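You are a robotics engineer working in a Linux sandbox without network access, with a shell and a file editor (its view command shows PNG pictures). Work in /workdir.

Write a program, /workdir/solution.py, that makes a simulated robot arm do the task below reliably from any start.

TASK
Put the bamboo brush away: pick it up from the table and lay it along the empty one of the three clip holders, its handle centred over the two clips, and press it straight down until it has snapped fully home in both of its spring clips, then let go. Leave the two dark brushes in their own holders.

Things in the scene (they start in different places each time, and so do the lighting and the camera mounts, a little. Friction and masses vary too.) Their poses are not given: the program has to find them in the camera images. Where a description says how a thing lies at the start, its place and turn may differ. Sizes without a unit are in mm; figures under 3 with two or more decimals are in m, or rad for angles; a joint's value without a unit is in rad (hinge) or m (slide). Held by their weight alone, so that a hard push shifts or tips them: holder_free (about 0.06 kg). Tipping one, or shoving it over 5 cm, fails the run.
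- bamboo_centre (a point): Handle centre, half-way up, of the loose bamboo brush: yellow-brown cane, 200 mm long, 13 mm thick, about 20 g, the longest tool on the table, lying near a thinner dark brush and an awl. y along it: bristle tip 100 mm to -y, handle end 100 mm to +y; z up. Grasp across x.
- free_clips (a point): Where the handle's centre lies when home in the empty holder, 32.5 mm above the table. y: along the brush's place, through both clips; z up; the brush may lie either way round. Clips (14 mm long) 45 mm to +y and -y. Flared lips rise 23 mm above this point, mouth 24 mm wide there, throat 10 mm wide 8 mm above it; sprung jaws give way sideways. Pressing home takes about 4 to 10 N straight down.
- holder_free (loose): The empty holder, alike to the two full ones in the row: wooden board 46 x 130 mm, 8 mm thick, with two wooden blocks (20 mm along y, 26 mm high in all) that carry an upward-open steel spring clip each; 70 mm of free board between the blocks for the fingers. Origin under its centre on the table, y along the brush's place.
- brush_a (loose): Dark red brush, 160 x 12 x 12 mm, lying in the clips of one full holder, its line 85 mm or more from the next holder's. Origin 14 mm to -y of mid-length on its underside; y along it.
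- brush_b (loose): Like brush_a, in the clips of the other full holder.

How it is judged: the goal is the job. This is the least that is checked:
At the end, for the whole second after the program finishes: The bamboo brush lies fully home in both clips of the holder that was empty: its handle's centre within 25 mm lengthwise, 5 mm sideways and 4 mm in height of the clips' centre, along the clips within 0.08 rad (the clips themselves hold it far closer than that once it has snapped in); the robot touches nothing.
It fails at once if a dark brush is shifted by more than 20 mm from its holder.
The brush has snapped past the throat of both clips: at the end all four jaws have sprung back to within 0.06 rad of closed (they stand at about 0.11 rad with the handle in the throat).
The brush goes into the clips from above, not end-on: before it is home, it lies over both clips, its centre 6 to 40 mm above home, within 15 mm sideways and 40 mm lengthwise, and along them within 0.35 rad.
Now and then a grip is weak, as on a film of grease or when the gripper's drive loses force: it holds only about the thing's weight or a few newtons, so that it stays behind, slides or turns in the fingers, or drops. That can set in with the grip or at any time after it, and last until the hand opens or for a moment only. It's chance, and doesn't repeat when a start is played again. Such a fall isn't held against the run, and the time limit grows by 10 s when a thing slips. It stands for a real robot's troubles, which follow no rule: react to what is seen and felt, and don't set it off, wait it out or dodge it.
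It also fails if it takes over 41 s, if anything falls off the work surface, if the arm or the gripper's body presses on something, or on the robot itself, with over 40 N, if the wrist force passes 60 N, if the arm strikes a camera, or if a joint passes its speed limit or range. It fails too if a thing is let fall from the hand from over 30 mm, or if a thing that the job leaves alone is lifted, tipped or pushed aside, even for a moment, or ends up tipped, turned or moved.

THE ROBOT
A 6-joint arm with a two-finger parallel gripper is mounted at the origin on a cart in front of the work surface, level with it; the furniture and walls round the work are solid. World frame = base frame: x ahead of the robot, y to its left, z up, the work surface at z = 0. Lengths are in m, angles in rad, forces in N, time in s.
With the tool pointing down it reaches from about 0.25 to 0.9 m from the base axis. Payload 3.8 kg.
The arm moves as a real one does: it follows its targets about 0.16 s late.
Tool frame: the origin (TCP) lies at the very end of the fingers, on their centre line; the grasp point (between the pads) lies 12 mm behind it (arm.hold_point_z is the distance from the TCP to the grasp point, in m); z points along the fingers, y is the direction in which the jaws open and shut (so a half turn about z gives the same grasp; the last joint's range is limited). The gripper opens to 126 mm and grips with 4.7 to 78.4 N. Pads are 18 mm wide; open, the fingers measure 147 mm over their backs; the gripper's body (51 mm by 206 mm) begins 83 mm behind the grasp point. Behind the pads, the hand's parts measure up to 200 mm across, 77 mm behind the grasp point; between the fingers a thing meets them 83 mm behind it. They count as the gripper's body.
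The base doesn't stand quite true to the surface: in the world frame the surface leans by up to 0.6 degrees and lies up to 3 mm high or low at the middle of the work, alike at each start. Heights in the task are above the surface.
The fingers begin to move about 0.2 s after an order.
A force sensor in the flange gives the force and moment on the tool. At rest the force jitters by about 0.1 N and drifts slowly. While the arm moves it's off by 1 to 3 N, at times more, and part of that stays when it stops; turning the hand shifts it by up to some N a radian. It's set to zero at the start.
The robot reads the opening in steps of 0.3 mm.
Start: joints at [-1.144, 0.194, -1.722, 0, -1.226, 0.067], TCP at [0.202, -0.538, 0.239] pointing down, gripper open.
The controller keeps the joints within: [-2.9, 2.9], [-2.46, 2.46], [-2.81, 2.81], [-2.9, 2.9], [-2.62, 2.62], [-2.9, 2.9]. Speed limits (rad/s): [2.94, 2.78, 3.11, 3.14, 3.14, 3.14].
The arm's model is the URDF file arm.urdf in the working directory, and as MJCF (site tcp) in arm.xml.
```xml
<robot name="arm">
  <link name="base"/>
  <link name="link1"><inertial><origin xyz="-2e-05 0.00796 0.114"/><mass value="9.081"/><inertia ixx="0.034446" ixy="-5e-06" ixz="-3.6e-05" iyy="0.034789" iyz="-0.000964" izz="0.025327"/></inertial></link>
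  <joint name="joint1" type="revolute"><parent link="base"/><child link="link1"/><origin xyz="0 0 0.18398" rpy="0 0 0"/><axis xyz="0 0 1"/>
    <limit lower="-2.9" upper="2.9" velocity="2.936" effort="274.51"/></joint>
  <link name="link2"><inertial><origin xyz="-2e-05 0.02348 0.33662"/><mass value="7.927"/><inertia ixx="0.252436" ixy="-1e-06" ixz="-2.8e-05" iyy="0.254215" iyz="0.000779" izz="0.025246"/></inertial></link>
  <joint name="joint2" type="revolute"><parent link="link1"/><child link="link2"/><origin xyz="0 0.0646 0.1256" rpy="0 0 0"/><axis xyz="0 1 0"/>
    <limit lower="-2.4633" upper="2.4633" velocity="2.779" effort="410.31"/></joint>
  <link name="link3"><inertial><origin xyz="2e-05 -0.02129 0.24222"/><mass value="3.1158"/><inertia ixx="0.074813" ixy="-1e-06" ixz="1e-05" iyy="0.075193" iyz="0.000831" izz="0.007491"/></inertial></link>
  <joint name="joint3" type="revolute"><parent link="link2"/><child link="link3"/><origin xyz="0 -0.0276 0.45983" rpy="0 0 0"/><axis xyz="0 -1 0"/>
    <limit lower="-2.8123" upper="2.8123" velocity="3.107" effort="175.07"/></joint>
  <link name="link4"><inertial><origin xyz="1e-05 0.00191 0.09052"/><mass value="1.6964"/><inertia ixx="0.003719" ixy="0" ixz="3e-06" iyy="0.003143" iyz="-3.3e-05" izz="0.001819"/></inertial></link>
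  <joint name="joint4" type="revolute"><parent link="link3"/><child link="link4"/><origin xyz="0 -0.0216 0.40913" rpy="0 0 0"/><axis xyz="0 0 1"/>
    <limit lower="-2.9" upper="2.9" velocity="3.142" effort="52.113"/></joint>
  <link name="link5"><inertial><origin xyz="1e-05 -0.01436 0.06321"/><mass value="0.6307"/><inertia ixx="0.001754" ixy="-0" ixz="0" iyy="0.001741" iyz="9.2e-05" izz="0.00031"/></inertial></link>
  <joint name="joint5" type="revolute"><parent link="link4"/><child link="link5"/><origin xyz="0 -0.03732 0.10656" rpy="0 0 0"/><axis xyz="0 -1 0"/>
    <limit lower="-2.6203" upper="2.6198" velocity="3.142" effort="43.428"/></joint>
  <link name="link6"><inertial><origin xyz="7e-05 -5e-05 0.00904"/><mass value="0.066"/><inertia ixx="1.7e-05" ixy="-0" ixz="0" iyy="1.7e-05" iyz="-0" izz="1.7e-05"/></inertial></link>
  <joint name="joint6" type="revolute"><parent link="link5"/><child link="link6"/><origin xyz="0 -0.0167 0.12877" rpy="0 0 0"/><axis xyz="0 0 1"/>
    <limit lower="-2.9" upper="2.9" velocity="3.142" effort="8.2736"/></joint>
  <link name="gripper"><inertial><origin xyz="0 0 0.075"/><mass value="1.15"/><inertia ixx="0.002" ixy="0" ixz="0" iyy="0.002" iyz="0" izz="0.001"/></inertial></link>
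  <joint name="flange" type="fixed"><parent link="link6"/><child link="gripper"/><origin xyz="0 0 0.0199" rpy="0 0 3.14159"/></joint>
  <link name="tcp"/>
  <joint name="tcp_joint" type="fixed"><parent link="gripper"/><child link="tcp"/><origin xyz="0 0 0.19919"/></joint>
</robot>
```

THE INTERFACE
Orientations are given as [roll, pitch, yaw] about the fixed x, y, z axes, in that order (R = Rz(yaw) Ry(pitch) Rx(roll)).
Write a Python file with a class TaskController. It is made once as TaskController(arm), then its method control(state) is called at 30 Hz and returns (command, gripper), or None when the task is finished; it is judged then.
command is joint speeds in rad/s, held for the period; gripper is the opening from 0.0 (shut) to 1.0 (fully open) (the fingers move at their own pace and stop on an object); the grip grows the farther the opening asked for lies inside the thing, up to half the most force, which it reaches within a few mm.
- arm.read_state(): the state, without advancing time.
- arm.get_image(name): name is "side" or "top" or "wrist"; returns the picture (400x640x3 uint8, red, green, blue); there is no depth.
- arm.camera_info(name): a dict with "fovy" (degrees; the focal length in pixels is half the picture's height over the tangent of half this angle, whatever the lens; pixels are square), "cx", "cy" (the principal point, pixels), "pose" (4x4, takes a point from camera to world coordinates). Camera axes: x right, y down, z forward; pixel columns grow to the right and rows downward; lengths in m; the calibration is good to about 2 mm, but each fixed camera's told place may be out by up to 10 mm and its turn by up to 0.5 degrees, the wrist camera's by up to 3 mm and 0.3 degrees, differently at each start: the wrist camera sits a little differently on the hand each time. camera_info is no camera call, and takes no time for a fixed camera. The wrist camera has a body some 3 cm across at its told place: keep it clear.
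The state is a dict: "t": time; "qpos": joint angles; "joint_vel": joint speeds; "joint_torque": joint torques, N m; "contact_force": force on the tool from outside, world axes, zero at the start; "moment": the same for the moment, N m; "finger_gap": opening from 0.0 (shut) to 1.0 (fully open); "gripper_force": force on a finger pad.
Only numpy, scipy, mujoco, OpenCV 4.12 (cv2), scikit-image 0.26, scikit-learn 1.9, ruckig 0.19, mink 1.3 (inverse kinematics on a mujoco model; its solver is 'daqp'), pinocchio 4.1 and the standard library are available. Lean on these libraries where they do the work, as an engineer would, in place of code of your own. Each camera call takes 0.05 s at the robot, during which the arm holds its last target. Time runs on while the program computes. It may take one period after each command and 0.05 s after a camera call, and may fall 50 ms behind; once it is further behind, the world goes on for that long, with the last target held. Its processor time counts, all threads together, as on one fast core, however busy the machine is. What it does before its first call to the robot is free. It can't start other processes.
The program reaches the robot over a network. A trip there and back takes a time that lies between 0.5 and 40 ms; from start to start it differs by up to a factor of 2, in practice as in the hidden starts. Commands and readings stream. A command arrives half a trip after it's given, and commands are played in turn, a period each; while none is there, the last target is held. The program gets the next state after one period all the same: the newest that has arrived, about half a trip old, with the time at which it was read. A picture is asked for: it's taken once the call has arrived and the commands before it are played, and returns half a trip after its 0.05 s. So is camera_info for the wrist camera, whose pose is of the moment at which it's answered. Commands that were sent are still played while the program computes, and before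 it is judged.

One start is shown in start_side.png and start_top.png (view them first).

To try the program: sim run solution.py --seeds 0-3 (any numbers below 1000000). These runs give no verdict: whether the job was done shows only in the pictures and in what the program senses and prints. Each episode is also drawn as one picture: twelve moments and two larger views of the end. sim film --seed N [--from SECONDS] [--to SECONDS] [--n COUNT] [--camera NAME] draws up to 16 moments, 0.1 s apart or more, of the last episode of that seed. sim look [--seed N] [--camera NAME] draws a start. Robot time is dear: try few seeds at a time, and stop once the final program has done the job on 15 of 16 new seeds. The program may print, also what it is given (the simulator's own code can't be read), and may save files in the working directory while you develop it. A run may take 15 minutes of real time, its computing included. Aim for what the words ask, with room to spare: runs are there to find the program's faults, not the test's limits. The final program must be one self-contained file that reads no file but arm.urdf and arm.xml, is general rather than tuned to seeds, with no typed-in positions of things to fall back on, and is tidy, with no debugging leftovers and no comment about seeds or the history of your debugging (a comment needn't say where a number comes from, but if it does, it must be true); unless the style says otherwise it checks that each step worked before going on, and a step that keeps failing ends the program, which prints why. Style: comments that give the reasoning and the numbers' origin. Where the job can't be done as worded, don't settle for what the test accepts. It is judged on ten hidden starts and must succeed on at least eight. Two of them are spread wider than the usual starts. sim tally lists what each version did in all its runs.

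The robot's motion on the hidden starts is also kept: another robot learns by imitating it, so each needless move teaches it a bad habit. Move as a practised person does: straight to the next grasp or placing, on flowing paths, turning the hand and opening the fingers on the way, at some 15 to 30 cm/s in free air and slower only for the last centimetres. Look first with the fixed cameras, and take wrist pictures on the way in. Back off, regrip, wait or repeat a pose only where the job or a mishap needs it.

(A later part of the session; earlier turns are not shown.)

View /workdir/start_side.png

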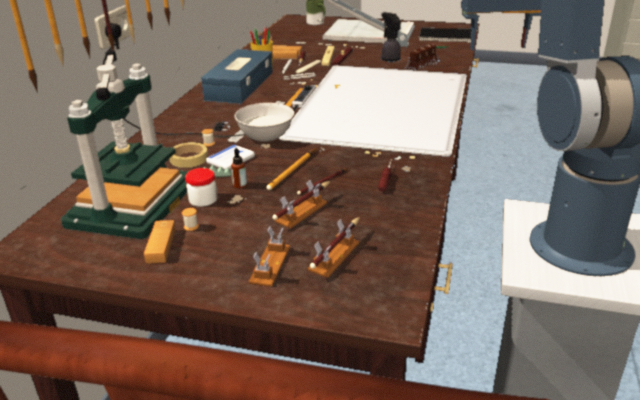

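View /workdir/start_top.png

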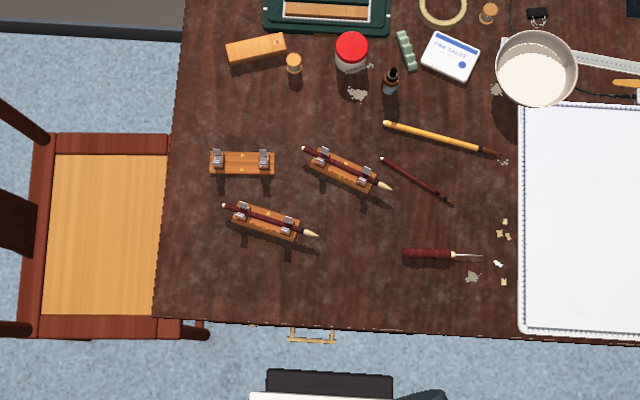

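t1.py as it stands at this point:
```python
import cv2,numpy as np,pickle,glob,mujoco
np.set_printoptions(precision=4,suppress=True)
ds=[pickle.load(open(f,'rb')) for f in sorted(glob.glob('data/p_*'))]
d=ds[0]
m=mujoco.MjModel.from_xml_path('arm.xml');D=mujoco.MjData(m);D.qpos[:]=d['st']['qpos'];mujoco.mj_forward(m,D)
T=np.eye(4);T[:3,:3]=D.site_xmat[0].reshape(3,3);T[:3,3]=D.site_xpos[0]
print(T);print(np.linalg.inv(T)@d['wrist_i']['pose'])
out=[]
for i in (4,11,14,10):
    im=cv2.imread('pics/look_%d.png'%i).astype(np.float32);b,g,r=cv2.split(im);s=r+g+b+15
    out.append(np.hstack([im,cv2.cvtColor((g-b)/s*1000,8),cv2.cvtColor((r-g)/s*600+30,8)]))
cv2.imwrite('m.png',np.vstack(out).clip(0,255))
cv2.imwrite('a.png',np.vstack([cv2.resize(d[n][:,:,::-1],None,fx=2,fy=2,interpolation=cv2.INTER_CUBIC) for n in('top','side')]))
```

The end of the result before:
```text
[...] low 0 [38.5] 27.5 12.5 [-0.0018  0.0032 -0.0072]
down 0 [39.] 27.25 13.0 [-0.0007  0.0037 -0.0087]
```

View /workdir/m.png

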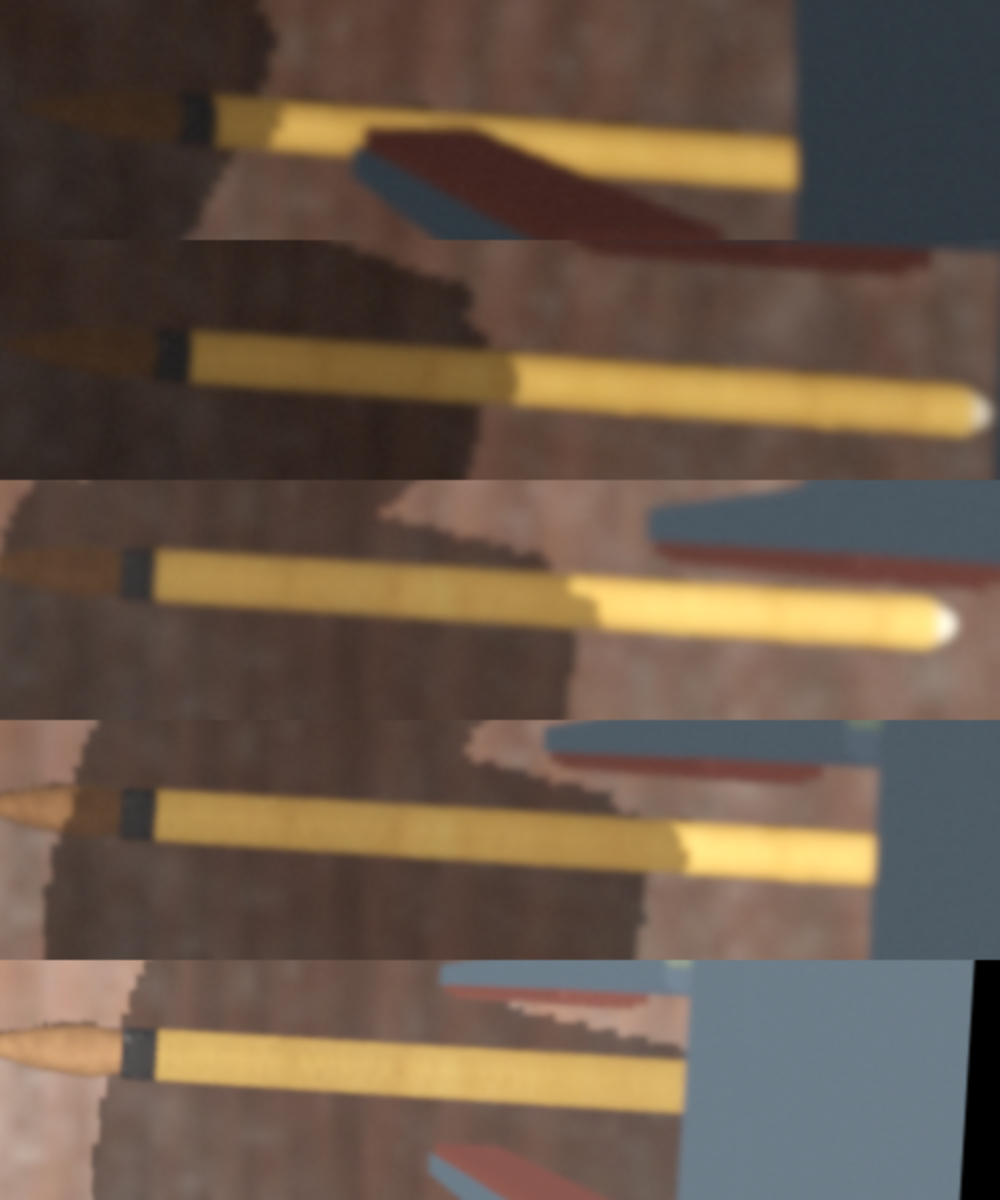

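```bash
cd /workdir; python - <<'E'
import numpy as np
P=np.array([[ 0.36117,-0.22038,0.00131],[0.66113,-0.25032,0.00182],[0.62056,0.06036,-0.00143],[0.66085,0.29064,-0.00377],[0.33053,0.30123,-0.00408],[0.33112,-0.0001,-0.00091]])
A=np.c_[np.ones(6),P[:,:2]];c=np.linalg.lstsq(A,P[:,2],rcond=None)[0];print(c,(A@c-P[:,2])*1000)
E
cat > vis.py <<'E'
from collections import namedtuple
import cv2
import numpy as np
from scipy.ndimage import gaussian_filter1d
from scipy.optimize import least_squares
from scipy.stats import siegelslopes
# ---VISION
CANE_R = 0.0065
CANE_HALF = 0.098
BOARD_HALF = np.array([0.065, 0.023])
BOARD_Z = 0.006
CLIP_AT = 0.045
Place = namedtuple("Place", "xy yaw")


def axes(yaw):
    """Rows: the unit vectors along and across a heading."""
    c, s = np.cos(yaw), np.sin(yaw)
    return np.array([[c, s], [-s, c]])


class View:
    """A picture with its camera, as two colour maps that are read at points in space.

    Both maps are ratios to brightness, so shadows hardly show in them.
    wood: about 0.04 on the table, 0.14 on a holder's board, 0.17 on the cane, 0 on steel.
    cane: about 0.1 on the cane, 0 or less on the table and on the more orange boards.
    """

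    def __init__(self, image, info, pose):
        r, g, b = cv2.split(image.astype(np.float32))
        total = r + g + b + 15.0  # the offset keeps noise down in black pixels
        self.wood = (g - b) / total
        self.cane = np.minimum((2 * g - r - b) / total, self.wood)
        f = image.shape[0] / 2 / np.tan(np.radians(info["fovy"]) / 2)
        lens = np.array([[f, 0, info["cx"]], [0, f, info["cy"]], [0, 0, 1]])
        self.projection = lens @ np.linalg.inv(pose)[:3]
        self.eye = pose[:3, 3]

    def pixels(self, points):
        p = points @ self.projection[:, :3].T + self.projection[:, 3]
        return (p[..., :2] / p[..., 2:]).astype(np.float32)

    def hide(self, points):
        """Mark the outline of these points in space as not seen."""
        outline = cv2.convexHull(np.round(self.pixels(points)).astype(np.int32))
        for colour in (self.wood, self.cane):
            cv2.fillConvexPoly(colour, outline, float("nan"))

    def read(self, colour, xy, z):
        """The map's values at a 2-D array of places at height z; NaN where not seen."""
        points = np.dstack([xy, np.broadcast_to(z, xy.shape[:2])])
        return cv2.remap(colour, self.pixels(points), None, cv2.INTER_LINEAR, borderValue=float("nan"))


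def grid(place, along, across):
    """Places at the given distances along (rows) and across (columns) a heading."""
    u, v = axes(place.yaw)
    return place.xy + along[:, None, None] * u + across[None, :, None] * v


def search(view, colour, z, level, patches, merit):
    """The place and heading within the arm's reach at which a pattern fits best, and its merit.

    patches: lists of (along, across) points; merit rates the mean colours of these lists.
    Only places whose own colour is over level are tried.
    """
    cell = 0.003
    origin = Place(np.array([0.0, -0.75]), 0.0)
    xy = grid(origin, np.arange(0, 1.05, cell), np.arange(0, 1.5, cell))
    plan = np.nan_to_num(view.read(colour, xy, z))
    plan = cv2.GaussianBlur(plan, (3, 3), 0.6)
    # Nothing looked for is 75 mm wide, which rules out the chair's seat at little cost.
    wide = cv2.morphologyEx(plan, cv2.MORPH_OPEN, np.ones((25, 25)))
    radius = np.linalg.norm(xy, axis=2)
    tried = (plan > level) & (wide < level) & (radius > 0.25) & (radius < 0.9)
    cells = np.flatnonzero(tried)
    best = (None, -np.inf)
    if cells.size == 0:
        return best
    for yaw in np.radians(np.arange(0, 180, 3)):
        means = []
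        for patch in patches:
            offsets = np.round(np.array(patch) @ axes(yaw) / cell).astype(int) @ [plan.shape[1], 1]
            means.append(plan.take(offsets[:, None] + cells, mode="clip").mean(axis=0))
        merits = merit(*means)
        k = np.argmax(merits)
        if merits[k] > best[1]:
            best = (Place(xy.reshape(-1, 2)[cells[k]], yaw), merits[k])
    return best


def line(start, stop, across, count):
    return [(u, across) for u in np.linspace(start, stop, count)]


def search_cane(view):
    """A yellow line of the cane's length with other colours on both sides of it."""
    thirds = [line(a, a + 0.055, 0, 5) for a in (-0.09, -0.0275, 0.035)]
    flanks = [line(-0.09, 0.09, v, 8) for v in (-0.014, 0.014)]
    place, merit = search(
        view, view.cane, CANE_R, 0.02, thirds + flanks,
        lambda a, b, c, left, right: np.minimum.reduce([a, b, c]) + (a + b + c) / 3 - 2 * np.maximum(left, right))
    return place, merit


def search_holder(view):
    """A board that is bare in the middle (no brush) and has a clip near each end (no plain block)."""
    middle = [line(-0.022, 0.022, v, 4) for v in (-0.014, 0, 0.014)]
    outside = [line(-0.055, 0.055, v, 6) for v in (-0.031, 0.031)]
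    clips = [[(end + u, v) for u in (-0.005, 0, 0.005) for v in (-0.009, 0, 0.009)] for end in (-CLIP_AT, CLIP_AT)]

    def merit(*means):
        return np.minimum.reduce(means[:3]) - np.maximum.reduce(means[3:])

    place, value = search(view, view.wood, BOARD_Z, 0.08, middle + outside + clips, merit)
    return place, value


def peaks(response, positions):
    """Position and height of each row's highest value, refined by a parabola."""
    response = np.nan_to_num(response)
    k = np.argmax(response[:, 1:-1], axis=1) + 1
    a, b, c = (response[np.arange(len(k)), k + i] for i in (-1, 0, 1))
    shift = np.clip(0.5 * (c - a) / np.maximum(2 * b - a - c, 1e-9), -1, 1)
    return positions[k] + shift * (positions[1] - positions[0]), b


STEP = 0.0005


def rise(profiles, blur=0.001):
    """Edge filter along rows sampled every STEP, scaled so that a sharp step gives its height."""
    sigma = blur / STEP
    return gaussian_filter1d(profiles, sigma, order=1, truncate=2.5) * sigma * np.sqrt(2 * np.pi)


def fit_cane(view, guess, z, leeway):
    """The cane's centre and heading from its edges, within leeway of a guess; None if it isn't there."""
    along = np.arange(-0.09, 0.091, 0.004)
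    across = np.arange(-leeway - 0.01, leeway + 0.01, STEP)
    edges = rise(view.read(view.cane, grid(guess, along, across), z))
    width = round(2 * CANE_R / STEP)
    offset, strength = peaks(edges[:, :-width] - edges[:, width:], across[:-width] + CANE_R)
    good = strength > 0.08
    if good.sum() < 10:
        return None
    slope, shift = siegelslopes(offset[good], along[good])
    good &= np.abs(offset - shift - slope * along) < 0.001
    if good.sum() < 10:
        return None
    slope, shift = np.polyfit(along[good], offset[good], 1)
    axis = Place(guess.xy + shift * axes(guess.yaw)[1], guess.yaw + np.arctan(slope))

    # Lengthwise, one end is enough: the hand often hides the other.
    along = np.arange(-CANE_HALF - 0.05, CANE_HALF + 0.05, STEP)
    profile = view.read(view.cane, grid(axis, along, np.array([-0.002, 0, 0.002])), z).mean(axis=1)
    is_cane = np.clip(profile / np.nanpercentile(profile, 80), 0, 1)
    ends = np.nan_to_num(rise(is_cane[None], 0.003))
    length = round(2 * CANE_HALF / STEP)
    slide, strength = peaks(ends[:, :-length] - ends[:, length:], along[:-length] + CANE_HALF)
    if strength[0] < 0.4:
        return None
    return Place(axis.xy + slide[0] * axes(axis.yaw)[0], axis.yaw)


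def fit_holder(view, guess, leeway):
    """The holder's centre and heading from the visible parts of its board's outline, or None."""
    a, b = BOARD_HALF
    sides = [(u, s * b, 0, s) for s in (-1, 1) for u in np.arange(-a + 0.005, a - 0.004, 0.003)]
    ends = [(s * a, v, s, 0) for s in (-1, 1) for v in np.arange(-b + 0.003, b - 0.002, 0.002)]
    spots, normals = np.hsplit(np.array(sides + ends), 2)
    place = guess
    for window in (leeway, 0.004):
        out = np.arange(-window - 0.003, window + 0.003, STEP)
        xy = place.xy + (spots[:, None] + out[None, :, None] * normals[:, None]) @ axes(place.yaw)
        wood = view.read(view.wood, xy, BOARD_Z)
        # The table's colour is the floor, so steel on the board is no stronger an edge than the outline.
        offset, strength = peaks(-rise(np.maximum(wood, 0.04)), out)
        beyond = wood[np.arange(len(wood)), np.minimum(np.searchsorted(out, offset + 0.003), len(out) - 1)]
        good = (strength > 0.03) & (beyond > 0.015)
        lever = spots[:, 0] * normals[:, 1] - spots[:, 1] * normals[:, 0]
        jacobian, offset = np.c_[normals, lever / a][good], offset[good]
        if good.sum() < 15:
            return None
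        move = np.zeros(3)
        for scale in (window / 3, 0.0005):
            move = least_squares(lambda m: jacobian @ m - offset, move, lambda m: jacobian,
                                 loss="cauchy", f_scale=scale, x_scale=0.001, max_nfev=12).x
        place = Place(place.xy + move[:2] @ axes(place.yaw), place.yaw + move[2] / a)
    agree = np.abs(jacobian @ move - offset) < 0.0015
    on_ends, on_sides = np.abs(jacobian[agree, :2]).sum(axis=0)
    return place if on_sides >= 12 and on_ends >= 4 else None
E
for s in $(seq 16 43); do sim look --seed $s --camera top >/dev/null; done
cat > t5.py <<'E'
import pickle,glob,time
from vis import *
cv2.setNumThreads(1)
i=pickle.load(open(sorted(glob.glob('data/p_*'))[0],'rb'))['top_i']
out=[]
for s in range(4,44):
    im=cv2.imread('pics/look_%d.png'%s);t=time.time();v=View(im[:,:,::-1],i,i['pose'])
    c,mc=search_cane(v);h,mh=search_holder(v);t1=time.time();c2=fit_cane(v,c,CANE_R,.01);h2=fit_holder(v,h,.012)
    print(s,'%.3f %.3f'%(mc,mh),c2 and (c2.xy.round(3),round(c2.yaw,2),(c2.xy-c.xy).round(3)),h2 and (h2.xy.round(3),round(h2.yaw,2),(h2.xy-h.xy).round(3)),'%.3f %.3f'%(t1-t,time.time()-t1))
    for p,hs in((c2 or c,(.1,.0065)),(h2 or h,BOARD_HALF)):
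        q=p.xy+(np.array([[1,1],[1,-1],[-1,-1],[-1,1]])*hs)@axes(p.yaw)
        cv2.polylines(im,[(v.pixels(np.c_[q,[.006]*4])*16).astype(np.int32)],True,(0,255,0),1,cv2.LINE_AA,4)
    cv2.putText(im,str(s),(165,60),0,.6,(255,255,255));out.append(im[40:340,150:530])
cv2.imwrite('m.png',np.vstack([np.hstack(out[i:i+5]) for i in range(10,40,5)]))
E
python t5.py
```

View /workdir/m.png

```text
[-0.001135    0.00054746 -0.01032564] [ 0.02828524 -0.00834983  0.01146993 -0.00426144  0.01555397 -0.04269787]
4 0.353 0.081 (array([ 0.549, -0.046]), np.float64(1.84), array([-0.003,  0.005])) (array([0.299, 0.231]), np.float64(1.49), array([-0.001, -0.006])) 0.242 0.024
5 0.361 0.091 (array([ 0.583, -0.123]), np.float64(1.85), array([-0.002,  0.003])) (array([0.548, 0.116]), np.float64(1.52), array([-0.001, -0.004])) 0.170 0.019
6 0.310 0.083 (array([ 0.609, -0.018]), np.float64(1.42), array([0.   , 0.003])) (array([0.532, 0.05 ]), np.float64(1.49), array([ 0.001, -0.001])) 0.150 0.022
7 0.308 0.078 (array([ 0.553, -0.002]), np.float64(1.56), array([-0.002, -0.002])) (array([0.697, 0.054]), np.float64(1.48), array([-0.002,  0.   ])) 0.154 0.017
8 0.359 0.081 (array([ 0.548, -0.189]), np.float64(1.24), array([-0.001,  0.003])) (array([0.414, 0.219]), np.float64(1.73), array([ 0., -0.])) 0.167 0.020
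9 0.292 0.095 (array([ 0.642, -0.1  ]), np.float64(1.58), array([-0.003,  0.005])) (array([0.552, 0.166]), np.float64(1.56), array([-0.003, -0.002])) 0.177 0.021
10 0.227 0.075 (array([ 0.581, -0.099]), np.float64(1.6), array([-0.001,  0.006])) (array([0.627, 0.162]), np.float64(1.57), array([0., 0.])) 0.182 0.023
11 0.244 0.089 (array([ 0.496, -0.182]), np.float64(1.22), array([-0.002,  0.001])) (array([0.411, 0.226]), np.float64(1.39), array([-0.   , -0.002])) 0.225 0.020
12 0.286 0.085 (array([ 0.569, -0.103]), np.float64(1.19), array([-0.001,  0.002])) (array([0.552, 0.223]), np.float64(1.44), array([-0.003, -0.002])) 0.218 0.025
13 0.238 0.080 (array([ 0.603, -0.153]), np.float64(1.83), array([ 0.   , -0.003])) (array([0.64 , 0.063]), np.float64(1.5), array([-0.002, -0.   ])) 0.179 0.017
14 0.241 0.083 (array([ 0.564, -0.015]), np.float64(1.53), array([-0.   ,  0.003])) (array([0.464, 0.171]), np.float64(1.66), array([-0.001, -0.   ])) 0.148 0.013
15 0.368 0.079 (array([ 0.518, -0.142]), np.float64(1.83), array([-0.001,  0.002])) (array([0.561, 0.205]), np.float64(1.36), array([-0.   , -0.005])) 0.188 0.018
16 0.333 0.075 (array([ 0.455, -0.131]), np.float64(1.04), array([0.002, 0.004])) (array([0.673, 0.161]), np.float64(1.49), array([-0.002, -0.004])) 0.135 0.011
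17 0.252 0.076 (array([ 0.426, -0.068]), np.float64(1.88), array([ 0.   , -0.002])) (array([0.36 , 0.206]), np.float64(1.53), array([-0.   , -0.001])) 0.186 0.015
18 0.246 0.089 (array([ 0.551, -0.144]), np.float64(1.77), array([-0.001, -0.   ])) (array([0.485, 0.068]), np.float64(1.37), array([-0.001, -0.001])) 0.174 0.020
19 0.257 0.087 (array([ 0.548, -0.039]), np.float64(1.68), array([-0.001,  0.006])) (array([0.536, 0.15 ]), np.float64(1.43), array([-0.001, -0.   ])) 0.156 0.021
20 0.215 0.070 (array([ 0.478, -0.079]), np.float64(1.5), array([0.001, 0.014])) (array([0.467, 0.189]), np.float64(1.58), array([-0.001, -0.003])) 0.183 0.024
21 0.263 0.083 (array([ 0.563, -0.184]), np.float64(1.05), array([-0.001,  0.002])) (array([0.589, 0.225]), np.float64(1.42), array([ 0.001, -0.003])) 0.181 0.022
22 0.346 0.079 (array([ 0.537, -0.195]), np.float64(1.7), array([-0.   , -0.003])) (array([0.63 , 0.122]), np.float64(1.57), array([ 0.   , -0.001])) 0.189 0.020
23 0.218 0.083 (array([ 0.642, -0.01 ]), np.float64(1.68), array([-0.   , -0.007])) (array([0.549, 0.152]), np.float64(1.51), array([-0.   , -0.004])) 0.200 0.021
24 0.354 0.089 (array([ 0.585, -0.022]), np.float64(1.44), array([-0.003, -0.004])) (array([0.379, 0.213]), np.float64(1.55), array([-0.002, -0.006])) 0.141 0.022
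25 0.193 0.078 (array([0.695, 0.002]), np.float64(1.54), array([-0.001, -0.01 ])) (array([0.6  , 0.092]), np.float64(1.6), array([-0.003,  0.002])) 0.115 0.015
26 0.268 0.094 (array([ 0.372, -0.156]), np.float64(0.85), array([0.003, 0.003])) (array([0.598, 0.086]), np.float64(1.57), array([-0.002, -0.001])) 0.120 0.013
27 0.265 0.076 (array([ 0.518, -0.071]), np.float64(1.61), array([-0.001,  0.007])) (array([0.525, 0.211]), np.float64(1.48), array([-0.   , -0.002])) 0.127 0.024
28 0.285 0.088 (array([ 0.47 , -0.089]), np.float64(1.29), array([-0.001,  0.001])) (array([0.597, 0.231]), np.float64(1.5), array([-0.   , -0.006])) 0.131 0.011
29 0.246 0.084 (array([ 0.46 , -0.183]), np.float64(1.65), array([ 0.001, -0.   ])) (array([0.358, 0.238]), np.float64(1.46), array([-0.002,  0.001])) 0.119 0.014
30 0.237 0.070 (array([ 0.511, -0.035]), np.float64(1.8), array([-0.002,  0.004])) (array([0.671, 0.073]), np.float64(1.57), array([-0.001, -0.002])) 0.097 0.018
31 0.264 0.076 (array([ 0.465, -0.148]), np.float64(1.53), array([0.   , 0.002])) (array([0.61 , 0.027]), np.float64(1.62), array([-0.002,  0.003])) 0.189 0.021
32 0.330 0.093 (array([0.539, 0.018]), np.float64(1.87), array([-0.001,  0.   ])) (array([0.455, 0.084]), np.float64(1.57), array([-0.001,  0.   ])) 0.165 0.018
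33 0.344 0.095 (array([ 0.377, -0.03 ]), np.float64(1.93), array([-0.001,  0.003])) (array([0.543, 0.227]), np.float64(1.38), array([-0.003, -0.001])) 0.174 0.021
34 0.307 0.076 (array([ 0.544, -0.115]), np.float64(1.37), array([-0.002, -0.001])) (array([0.457, 0.076]), np.float64(1.63), array([-0.002, -0.002])) 0.123 0.015
35 0.257 0.078 (array([ 0.522, -0.14 ]), np.float64(1.84), array([ 0.   , -0.002])) (array([0.55 , 0.183]), np.float64(1.72), array([-0.002,  0.   ])) 0.123 0.013
36 0.333 0.082 (array([ 0.479, -0.191]), np.float64(1.2), array([-0.001,  0.001])) (array([0.463, 0.135]), np.float64(1.48), array([-0.002, -0.003])) 0.113 0.012
37 0.299 0.095 (array([ 0.501, -0.031]), np.float64(1.76), array([-0.003,  0.005])) (array([0.395, 0.206]), np.float64(1.63), array([-0.001, -0.001])) 0.154 0.023
38 0.302 0.078 (array([ 0.621, -0.014]), np.float64(1.25), array([0.   , 0.004])) (array([0.391, 0.051]), np.float64(1.5), array([-0.002, -0.003])) 0.205 0.019
39 0.332 0.084 (array([ 0.466, -0.106]), np.float64(1.52), array([-0.002, -0.001])) (array([0.596, 0.235]), np.float64(1.52), array([-0.004,  0.001])) 0.193 0.028
40 0.251 0.074 (array([ 0.337, -0.191]), np.float64(1.19), array([-0.002, -0.005])) (array([0.552, 0.051]), np.float64(1.29), array([-0.003, -0.003])) 0.200 0.017
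41 0.209 0.064 (array([ 0.558, -0.138]), np.float64(1.87), array([-0.,  0.])) (array([0.568, 0.118]), np.float64(1.65), array([0.001, 0.004])) 0.117 0.016
42 0.282 0.082 (array([ 0.43 , -0.076]), np.float64(1.8), array([-0.002,  0.005])) (array([0.473, 0.09 ]), np.float64(1.54), array([-0.001, -0.003])) 0.122 0.013
43 0.343 0.082 (array([ 0.427, -0.105]), np.float64(1.56), array([0.001, 0.003])) (array([0.555, 0.014]), np.float64(1.68), array([-0.   ,  0.002])) 0.130 0.013
```

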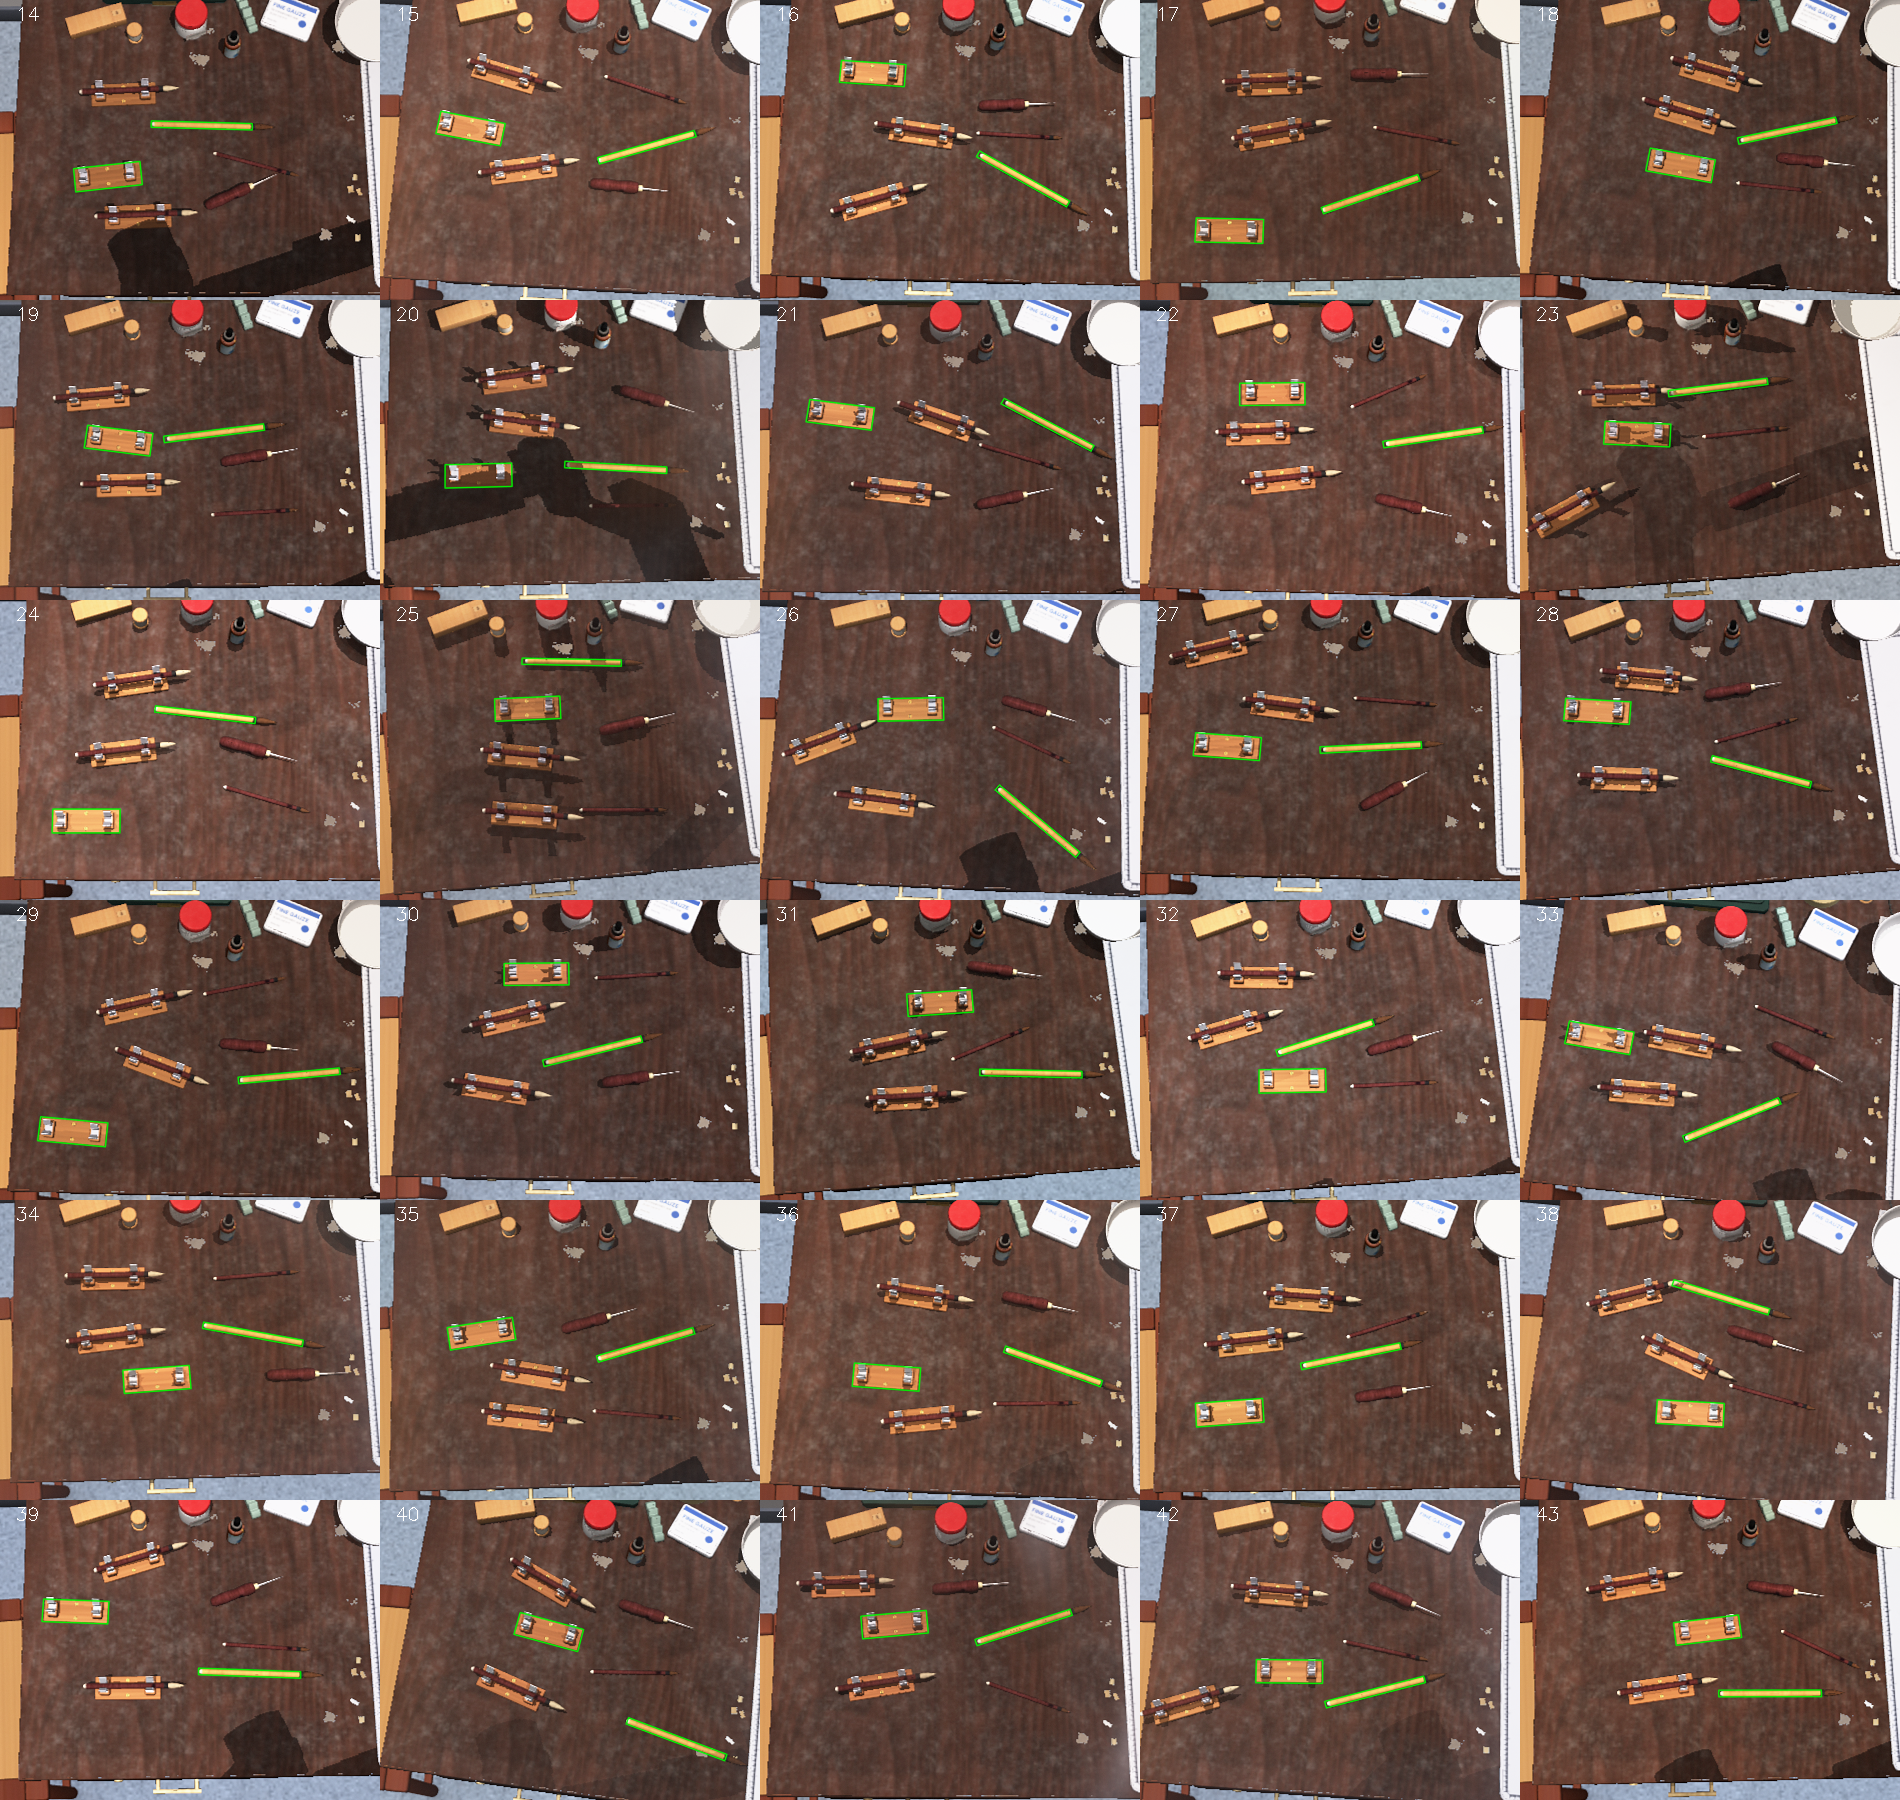

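```bash
cd /workdir; python - <<'E'
v=open('vis.py').read().split('# ---VISION\n')[1]
v=v.replace("    return place, merit\n","    return fit_cane(view, place, CANE_R, 0.01) if merit > 0.08 else None\n").replace("    return place, value\n","    return (fit_holder(view, place, 0.012) or place) if value > 0.03 else None\n")
head='''"""Pick up the bamboo brush and snap it into the empty clip holder."""
from collections import deque, namedtuple
from itertools import product

import cv2
import mink
import mujoco
import numpy as np
from ruckig import InputParameter, OutputParameter, Ruckig, Synchronization
from scipy.ndimage import gaussian_filter1d
from scipy.optimize import least_squares
from scipy.spatial.transform import Rotation
from scipy.stats import siegelslopes

DT = 1 / 30
SURFACE_HEIGHT = -0.00114
SURFACE_SLOPE = (0.00055, -0.01033)
HOME_Z = 0.0325
FULL_GAP = 0.126
OPEN_GAP = 0.028
GRASP_Z = 0.001
APPROACH_Z = 0.13
CARRY_Z = 0.105
SEATED_FORCE = 14.0
'''
ctl='''

def transform(rotation, position):
    matrix = np.eye(4)
    matrix[:3, :3], matrix[:3, 3] = rotation.as_matrix(), position
    return matrix


class Glide:
    """Jerk-limited straight motion of a few coordinates; the goal may change at any moment."""

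    def __init__(self, start, acceleration):
        n = len(start)
        self.planner, self.now, self.next = Ruckig(n, DT), InputParameter(n), OutputParameter(n)
        self.now.current_position = list(start)
        self.now.max_acceleration = list(acceleration)
        self.now.max_jerk = [7 * a for a in acceleration]
        self.now.synchronization = Synchronization.Phase
        self.go(start, np.ones(n))

    @property
    def position(self):
        return np.array(self.now.current_position)

    @property
    def remaining(self):
        return np.array(self.now.target_position) - self.position

    def go(self, goal, speed):
        self.now.target_position = list(np.atleast_1d(goal))
        self.now.max_velocity = list(np.atleast_1d(speed))

    def step(self):
        self.planner.update(self.now, self.next)
        self.next.pass_to_input(self.now)
        return self.position


class Mishap(Exception):
    """A step didn't work, but the job can be taken up again."""


class Stuck(Exception):
    """The job can't be finished."""


class TaskController:
    def __init__(self, arm):
        cv2.setNumThreads(1)
        self.arm = arm
        model = mujoco.MjModel.from_xml_path("arm.xml")
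        self.measured, self.commanded = mink.Configuration(model), mink.Configuration(model)
        self.reach = mink.FrameTask("tcp", "site", position_cost=1.0, orientation_cost=1.0)
        self.limits = [mink.ConfigurationLimit(model),
                       mink.VelocityLimit(model, {f"joint{i}": 2.0 for i in range(1, 7)})]
        self.surface = transform(Rotation.from_rotvec([SURFACE_SLOPE[1], -SURFACE_SLOPE[0], 0]),
                                 [0, 0, SURFACE_HEIGHT])
        self.from_world = np.linalg.inv(self.surface)
        self.history = deque(maxlen=12)
        self.gap_order = FULL_GAP
        self.steps = None

    def control(self, state):
        self.sense(state)
        if self.steps is None:
            self.commanded.update(state["qpos"])
            heading = np.arctan2(self.tcp[1, 0], self.tcp[0, 0])
            self.flat = Glide([*self.tcp[:2, 3], heading], [0.8, 0.8, 4.0])
            self.height = Glide([self.tcp[2, 3]], [0.9])
            self.steps = self.job()
        try:
            next(self.steps)
        except StopIteration:
            return None
        except Stuck as why:
            print(f"Giving up: {why}.")
            return None
        return self.joint_speeds(), self.gap_order / FULL_GAP

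    def joint_speeds(self):
        (x, y, yaw), (z,) = self.flat.step(), self.height.step()
        pose = self.surface @ transform(Rotation.from_euler("xyz", [np.pi, 0, yaw]), [x, y, z])
        self.reach.set_target(mink.SE3.from_matrix(pose))
        speeds = mink.solve_ik(self.commanded, [self.reach], DT, "daqp", damping=1e-8, limits=self.limits)
        self.commanded.integrate_inplace(speeds, DT)
        return speeds

    # ---- Sensing

    def tcp_at(self, qpos):
        self.measured.update(qpos)
        return self.from_world @ self.measured.get_transform_frame_to_world("tcp", "site").as_matrix()

    def sense(self, state):
        self.state = state
        if not self.history or state["t"] > self.history[-1]["t"]:
            self.history.append(state)
        self.tcp = self.tcp_at(state["qpos"])
        self.gap = state["finger_gap"] * FULL_GAP
        self.force = state["contact_force"][2]

    def top_view(self):
        info = self.arm.camera_info("top")
        return View(self.arm.get_image("top"), info, self.from_world @ info["pose"])

    def wrist_view(self):
        """A wrist picture with the hand blanked out; its attribute tcp is the hand's pose in it."""
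        image = self.arm.get_image("wrist")
        self.sense(self.arm.read_state())
        times = [s["t"] for s in self.history]
        joints = np.array([s["qpos"] for s in self.history]).T
        tcp = self.tcp_at(np.array([np.interp(times[-1] - 0.053, times, q) for q in joints]))
        view = View(image, self.wrist_info, tcp @ self.mount)
        view.tcp = tcp
        half = self.gap / 2
        tip = list(product((-0.012, 0.012), (half - 0.002, half + 0.013), (0.002,)))
        root = list(product((-0.016, 0.016), (half - 0.002, half + 0.024), (-0.09,)))
        finger = np.array(tip + root)
        body = np.array(list(product((-0.025, 0.028), (-0.15, 0.15), (-0.088, -0.12))))
        for part in (finger, finger * [1, -1, 1], body):
            view.hide(part @ tcp[:3, :3].T + tcp[:3, 3])
        return view

    def held_cane(self, view):
        """The cane between the fingers, fitted in the hand's own frame."""
        local = view.seen_from(view.tcp @ np.diag([1.0, -1, -1, 1]))
        return fit_cane(local, Place(np.zeros(2), 0.0), self.held_z, 0.01)

    # ---- Moving

    def head_for(self, place, speed=0.27):
        bearing = np.arctan2(place.xy[1], place.xy[0])
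        now = self.flat.position
        yaws = place.yaw % np.pi + np.pi * np.arange(-2, 2)
        yaws = yaws[np.abs(yaws - bearing) < 2.65]
        yaw = yaws[np.argmin(np.abs(yaws - now[2]))]
        way = np.abs(place.xy - now[:2]) + 0.01
        self.flat.go([*place.xy, yaw], [*(speed * way / np.linalg.norm(way)), 1.2])

    def to_go(self):
        """How far the brush's ends have yet to travel sideways."""
        x, y, yaw = self.flat.remaining
        return np.hypot(x, y) + CANE_HALF * abs(yaw)

    def z(self):
        return self.height.position[0]

    def until(self, done, check=lambda: None, timeout=np.inf):
        end = self.state["t"] + timeout
        while not done() and self.state["t"] < end:
            yield
            check()

    def check_held(self):
        if self.gap < CANE_R:
            raise Mishap("the brush slipped out of the fingers")

    # ---- The job

    def job(self):
        top = self.top_view()
        self.wrist_info = self.arm.camera_info("wrist")
        self.mount = np.linalg.inv(self.tcp) @ self.from_world @ self.wrist_info["pose"]
        cane, holder = search_cane(top), search_holder(top)
        if cane is None or holder is None:
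            raise Stuck("not seen")
        try:
            seen = yield from self.pick(cane)
            holder = Place(holder.xy + seen.xy - cane.xy, holder.yaw)
            holder = yield from self.carry(holder)
            yield from self.press()
        except Mishap as why:
            print(why, self.state["t"])
            self.height.go(0.15, 0.2)
            yield from self.until(lambda: False, timeout=1.2)
            self.wrist_view()

    def pick(self, cane):
        self.gap_order = OPEN_GAP
        self.head_for(cane)
        self.height.go(APPROACH_Z, np.clip(0.27 * abs(self.z() - APPROACH_Z) / (self.to_go() + 0.01), 0.05, 0.2))
        yield from self.until(lambda: self.to_go() < 0.06)
        self.height.go(0.04, 0.12)
        yield from self.until(lambda: self.to_go() < 0.004)
        cane = fit_cane(self.wrist_view(), cane, CANE_R, 0.03)
        if cane is None:
            raise Mishap("the brush isn't where it was expected")
        self.head_for(cane)
        yield from self.until(lambda: self.to_go() < 0.006)
        self.height.go(GRASP_Z, 0.15)
        yield from self.until(lambda: self.z() < 0.03)
        self.height.go(GRASP_Z, 0.06)
        yield from self.until(lambda: self.z() < GRASP_Z + 1e-4)
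        self.gap_order = 0.0
        yield from self.until(lambda: self.gap < 0.016 and self.state["gripper_force"] > 15, timeout=0.8)
        self.check_held()
        view = self.wrist_view()
        self.held_z = CANE_R - self.tcp[2, 3]
        self.held = self.held_cane(view)
        if self.held is None:
            raise Mishap("the brush isn't seen in the fingers")
        print("held", self.held, self.held_z, self.tcp[:2, 3] - cane.xy)
        centre = np.array([self.held.xy[0], -self.held.xy[1], 0])
        fix = transform(Rotation.from_rotvec([0, 0, self.held.yaw]), [self.held.xy[0], 0, 0])
        self.mount = fix @ transform(Rotation.identity(), -centre) @ self.mount
        return cane

    def carry(self, holder):
        self.height.go(CARRY_Z, 0.25)
        yield from self.until(lambda: self.z() > 0.05, self.check_held)
        self.head_for(holder)
        yield from self.until(lambda: self.to_go() < 0.03, self.check_held)
        self.height.go(0.07, 0.08)
        yield from self.until(lambda: self.to_go() < 0.004, self.check_held)
        view = self.wrist_view()
        print("now held", self.held_cane(view))
        brush = np.array(list(product((-0.11, 0.15), (-0.009, 0.009), (-self.held_z,))))
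        view.hide(brush @ view.tcp[:3, :3].T + view.tcp[:3, 3])
        found = fit_holder(view, holder, 0.012)
        print("holder", holder, found)
        if found is None:
            raise Mishap("the holder isn't where it was expected")
        self.head_for(found)
        yield from self.until(lambda: self.to_go() < 0.003, self.check_held)
        return found

    def press(self):
        home = HOME_Z - self.held_z
        self.height.go(home, 0.1)
        yield from self.until(lambda: self.z() < home + 0.028, self.check_held)
        rest = np.mean([s["contact_force"][2] for s in self.history])
        self.height.go(home - 0.004, 0.03)
        yield from self.until(lambda: self.z() < home + 0.003, self.check_held)
        self.height.go(home - 0.004, 0.005)
        yield from self.until(lambda: self.force - rest > SEATED_FORCE and self.tcp[2, 3] < home + 0.003, timeout=2)
        print("pressed", self.force - rest, self.tcp[2, 3] - home, self.z() - home)
        self.height.go(self.tcp[2, 3] + 0.001, 0.03)
        self.gap_order = OPEN_GAP
        yield from self.until(lambda: self.gap > 0.02, timeout=1)
        self.height.go(CARRY_Z, 0.2)
        yield from self.until(lambda: self.tcp[2, 3] > CARRY_Z - 0.005)
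        self.wrist_view()
'''
v=v.replace('''    def pixels(''','''    def seen_from(self, frame):
        """The same picture, read at points given in another frame."""
        other = copy(self)
        other.projection = self.projection @ frame
        return other

    def pixels(''')
open('solution.py','w').write(head.replace("from itertools","from copy import copy\nfrom itertools")+v+ctl)
E
cat > wrap.txt <<'E'

# ---- development logging
import pickle, time
_Base=TaskController
class _Arm:
    def __init__(s,a,c): s.a=a;s.c=c
    def __getattr__(s,k): return getattr(s.a,k)
    def get_image(s,n):
        im=s.a.get_image(n);s.c.pics.append(dict(n=n,im=im,t=s.c.state['t']));return im
class TaskController(_Base):
    def __init__(s,arm):
        s.pics=[];s.log=[];super().__init__(_Arm(arm,s))
    def wrist_view(s):
        v=super().wrist_view();s.pics[-1].update(tcp=v.tcp,P=v.projection,nan=np.isnan(v.wood),mount=s.mount.copy(),info=s.wrist_info,gap=s.gap);return v
    def control(s,st):
        r=super().control(st)
        s.log.append(dict(st,T=s.tcp,tgt=[*s.flat.position,s.z()],order=s.gap_order))
        r=s.inject(r)
        if r is None:
            name='data/r_%d.pkl'%(time.time_ns()//1000000%10**9);print(name);pickle.dump((s.log,s.pics),open(name,'wb'))
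        return r
    def inject(s,r): return r
E
cat > show.py <<'E'
import cv2,numpy as np,pickle,sys
np.set_printoptions(precision=1,suppress=True,linewidth=200)
rows=[]
for f in sys.argv[1:]:
    if f[0]=='-': continue
    log,pics=pickle.load(open(f,'rb'))
    ims=[]
    for p in pics:
        im=p['im'][:,:,::-1].copy()
        if 'nan' in p: cv2.drawContours(im,cv2.findContours(p['nan'].astype(np.uint8),1,1)[0],-1,(0,255,0),1)
        im=im[:340,80:520] if p['n']=='wrist' else im[20:360,120:560]
        im=im.copy();cv2.putText(im,'%.2f'%p['t'],(5,20),0,.6,(255,255,255));ims.append(im)
    while len(ims)%5: ims.append(ims[0]*0)
    rows+=[np.hstack(ims[i:i+5]) for i in range(0,len(ims),5)]
    for a in sys.argv[1:]:
      if a[0]=='-':
        t0,t1,k=map(float,a[1:].split(':'))
        for l in [l for l in log if t0<=l['t']<=t1][::int(k)]:
            g=np.array(l['tgt']);print('%.2f'%l['t'],'tgt',g[[0,1,3]]*1000,'err',(l['T'][:2,3]-g[:2])*1000,'z %.1f'%(l['T'][2,3]*1000),l['contact_force'],'gap %.1f %.1f'%(l['finger_gap']*126,l['gripper_force']))
cv2.imwrite('m.png',np.vstack(rows))
E
cat solution.py wrap.txt > dev.py; sim run dev.py --seeds 0-1
```

```text
seed 0: ran (10.66 s)
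  peaks (forces smoothed over 0.04 s; joint_speed as a share of its limit): {'wrist_N': 23.21, 'joint_speed': 0.26}
  printed:
    held Place(xy=array([ 0.00138053, -0.00098202]), yaw=np.float64(0.0008409792714240606)) 0.00452993371039058 [ 0.00104494 -0.00048031]
    now held Place(xy=array([ 0.00131515, -0.00011652]), yaw=np.float64(0.0018010133983496317))
    holder Place(xy=array([0.55256782, 0.23948439]), yaw=np.float64(1.4183807089760703)) Place(xy=array([0.55026937, 0.23593882]), yaw=np.float64(1.4404644048389814))
    pressed 15.622216412424166 -8.07763719744524e-05 -0.0024622805173361018
    data/r_218210608.pkl
seed 1: ran (10.53 s, 0.07 s of it while the program computed)
  peaks (forces smoothed over 0.04 s; joint_speed as a share of its limit): {'wrist_N': 21.77, 'joint_speed': 0.21}
  printed:
    held Place(xy=array([-0.00013177,  0.00178402]), yaw=np.float64(-0.002044443493795571)) 0.004714084999720727 [ 8.11150981e-04 -8.54478812e-05]
    now held Place(xy=array([-2.32709538e-04, -7.41047472e-06]), yaw=np.float64(0.003442360955564924))
    holder Place(xy=array([0.63548402, 0.12760838]), yaw=np.float64(1.7039210136178506)) Place(xy=array([0.63344216, 0.12722851]), yaw=np.float64(1.7169779883629794))
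    pressed 16.151140022031313 -8.860814185439325e-05 -0.0026263120614408754
    data/r_218209929.pkl
seed 0 drawn, picture: /workdir/pics/film_6_0.png
seed 1 drawn, picture: /workdir/pics/film_6_1.png
2 run
```

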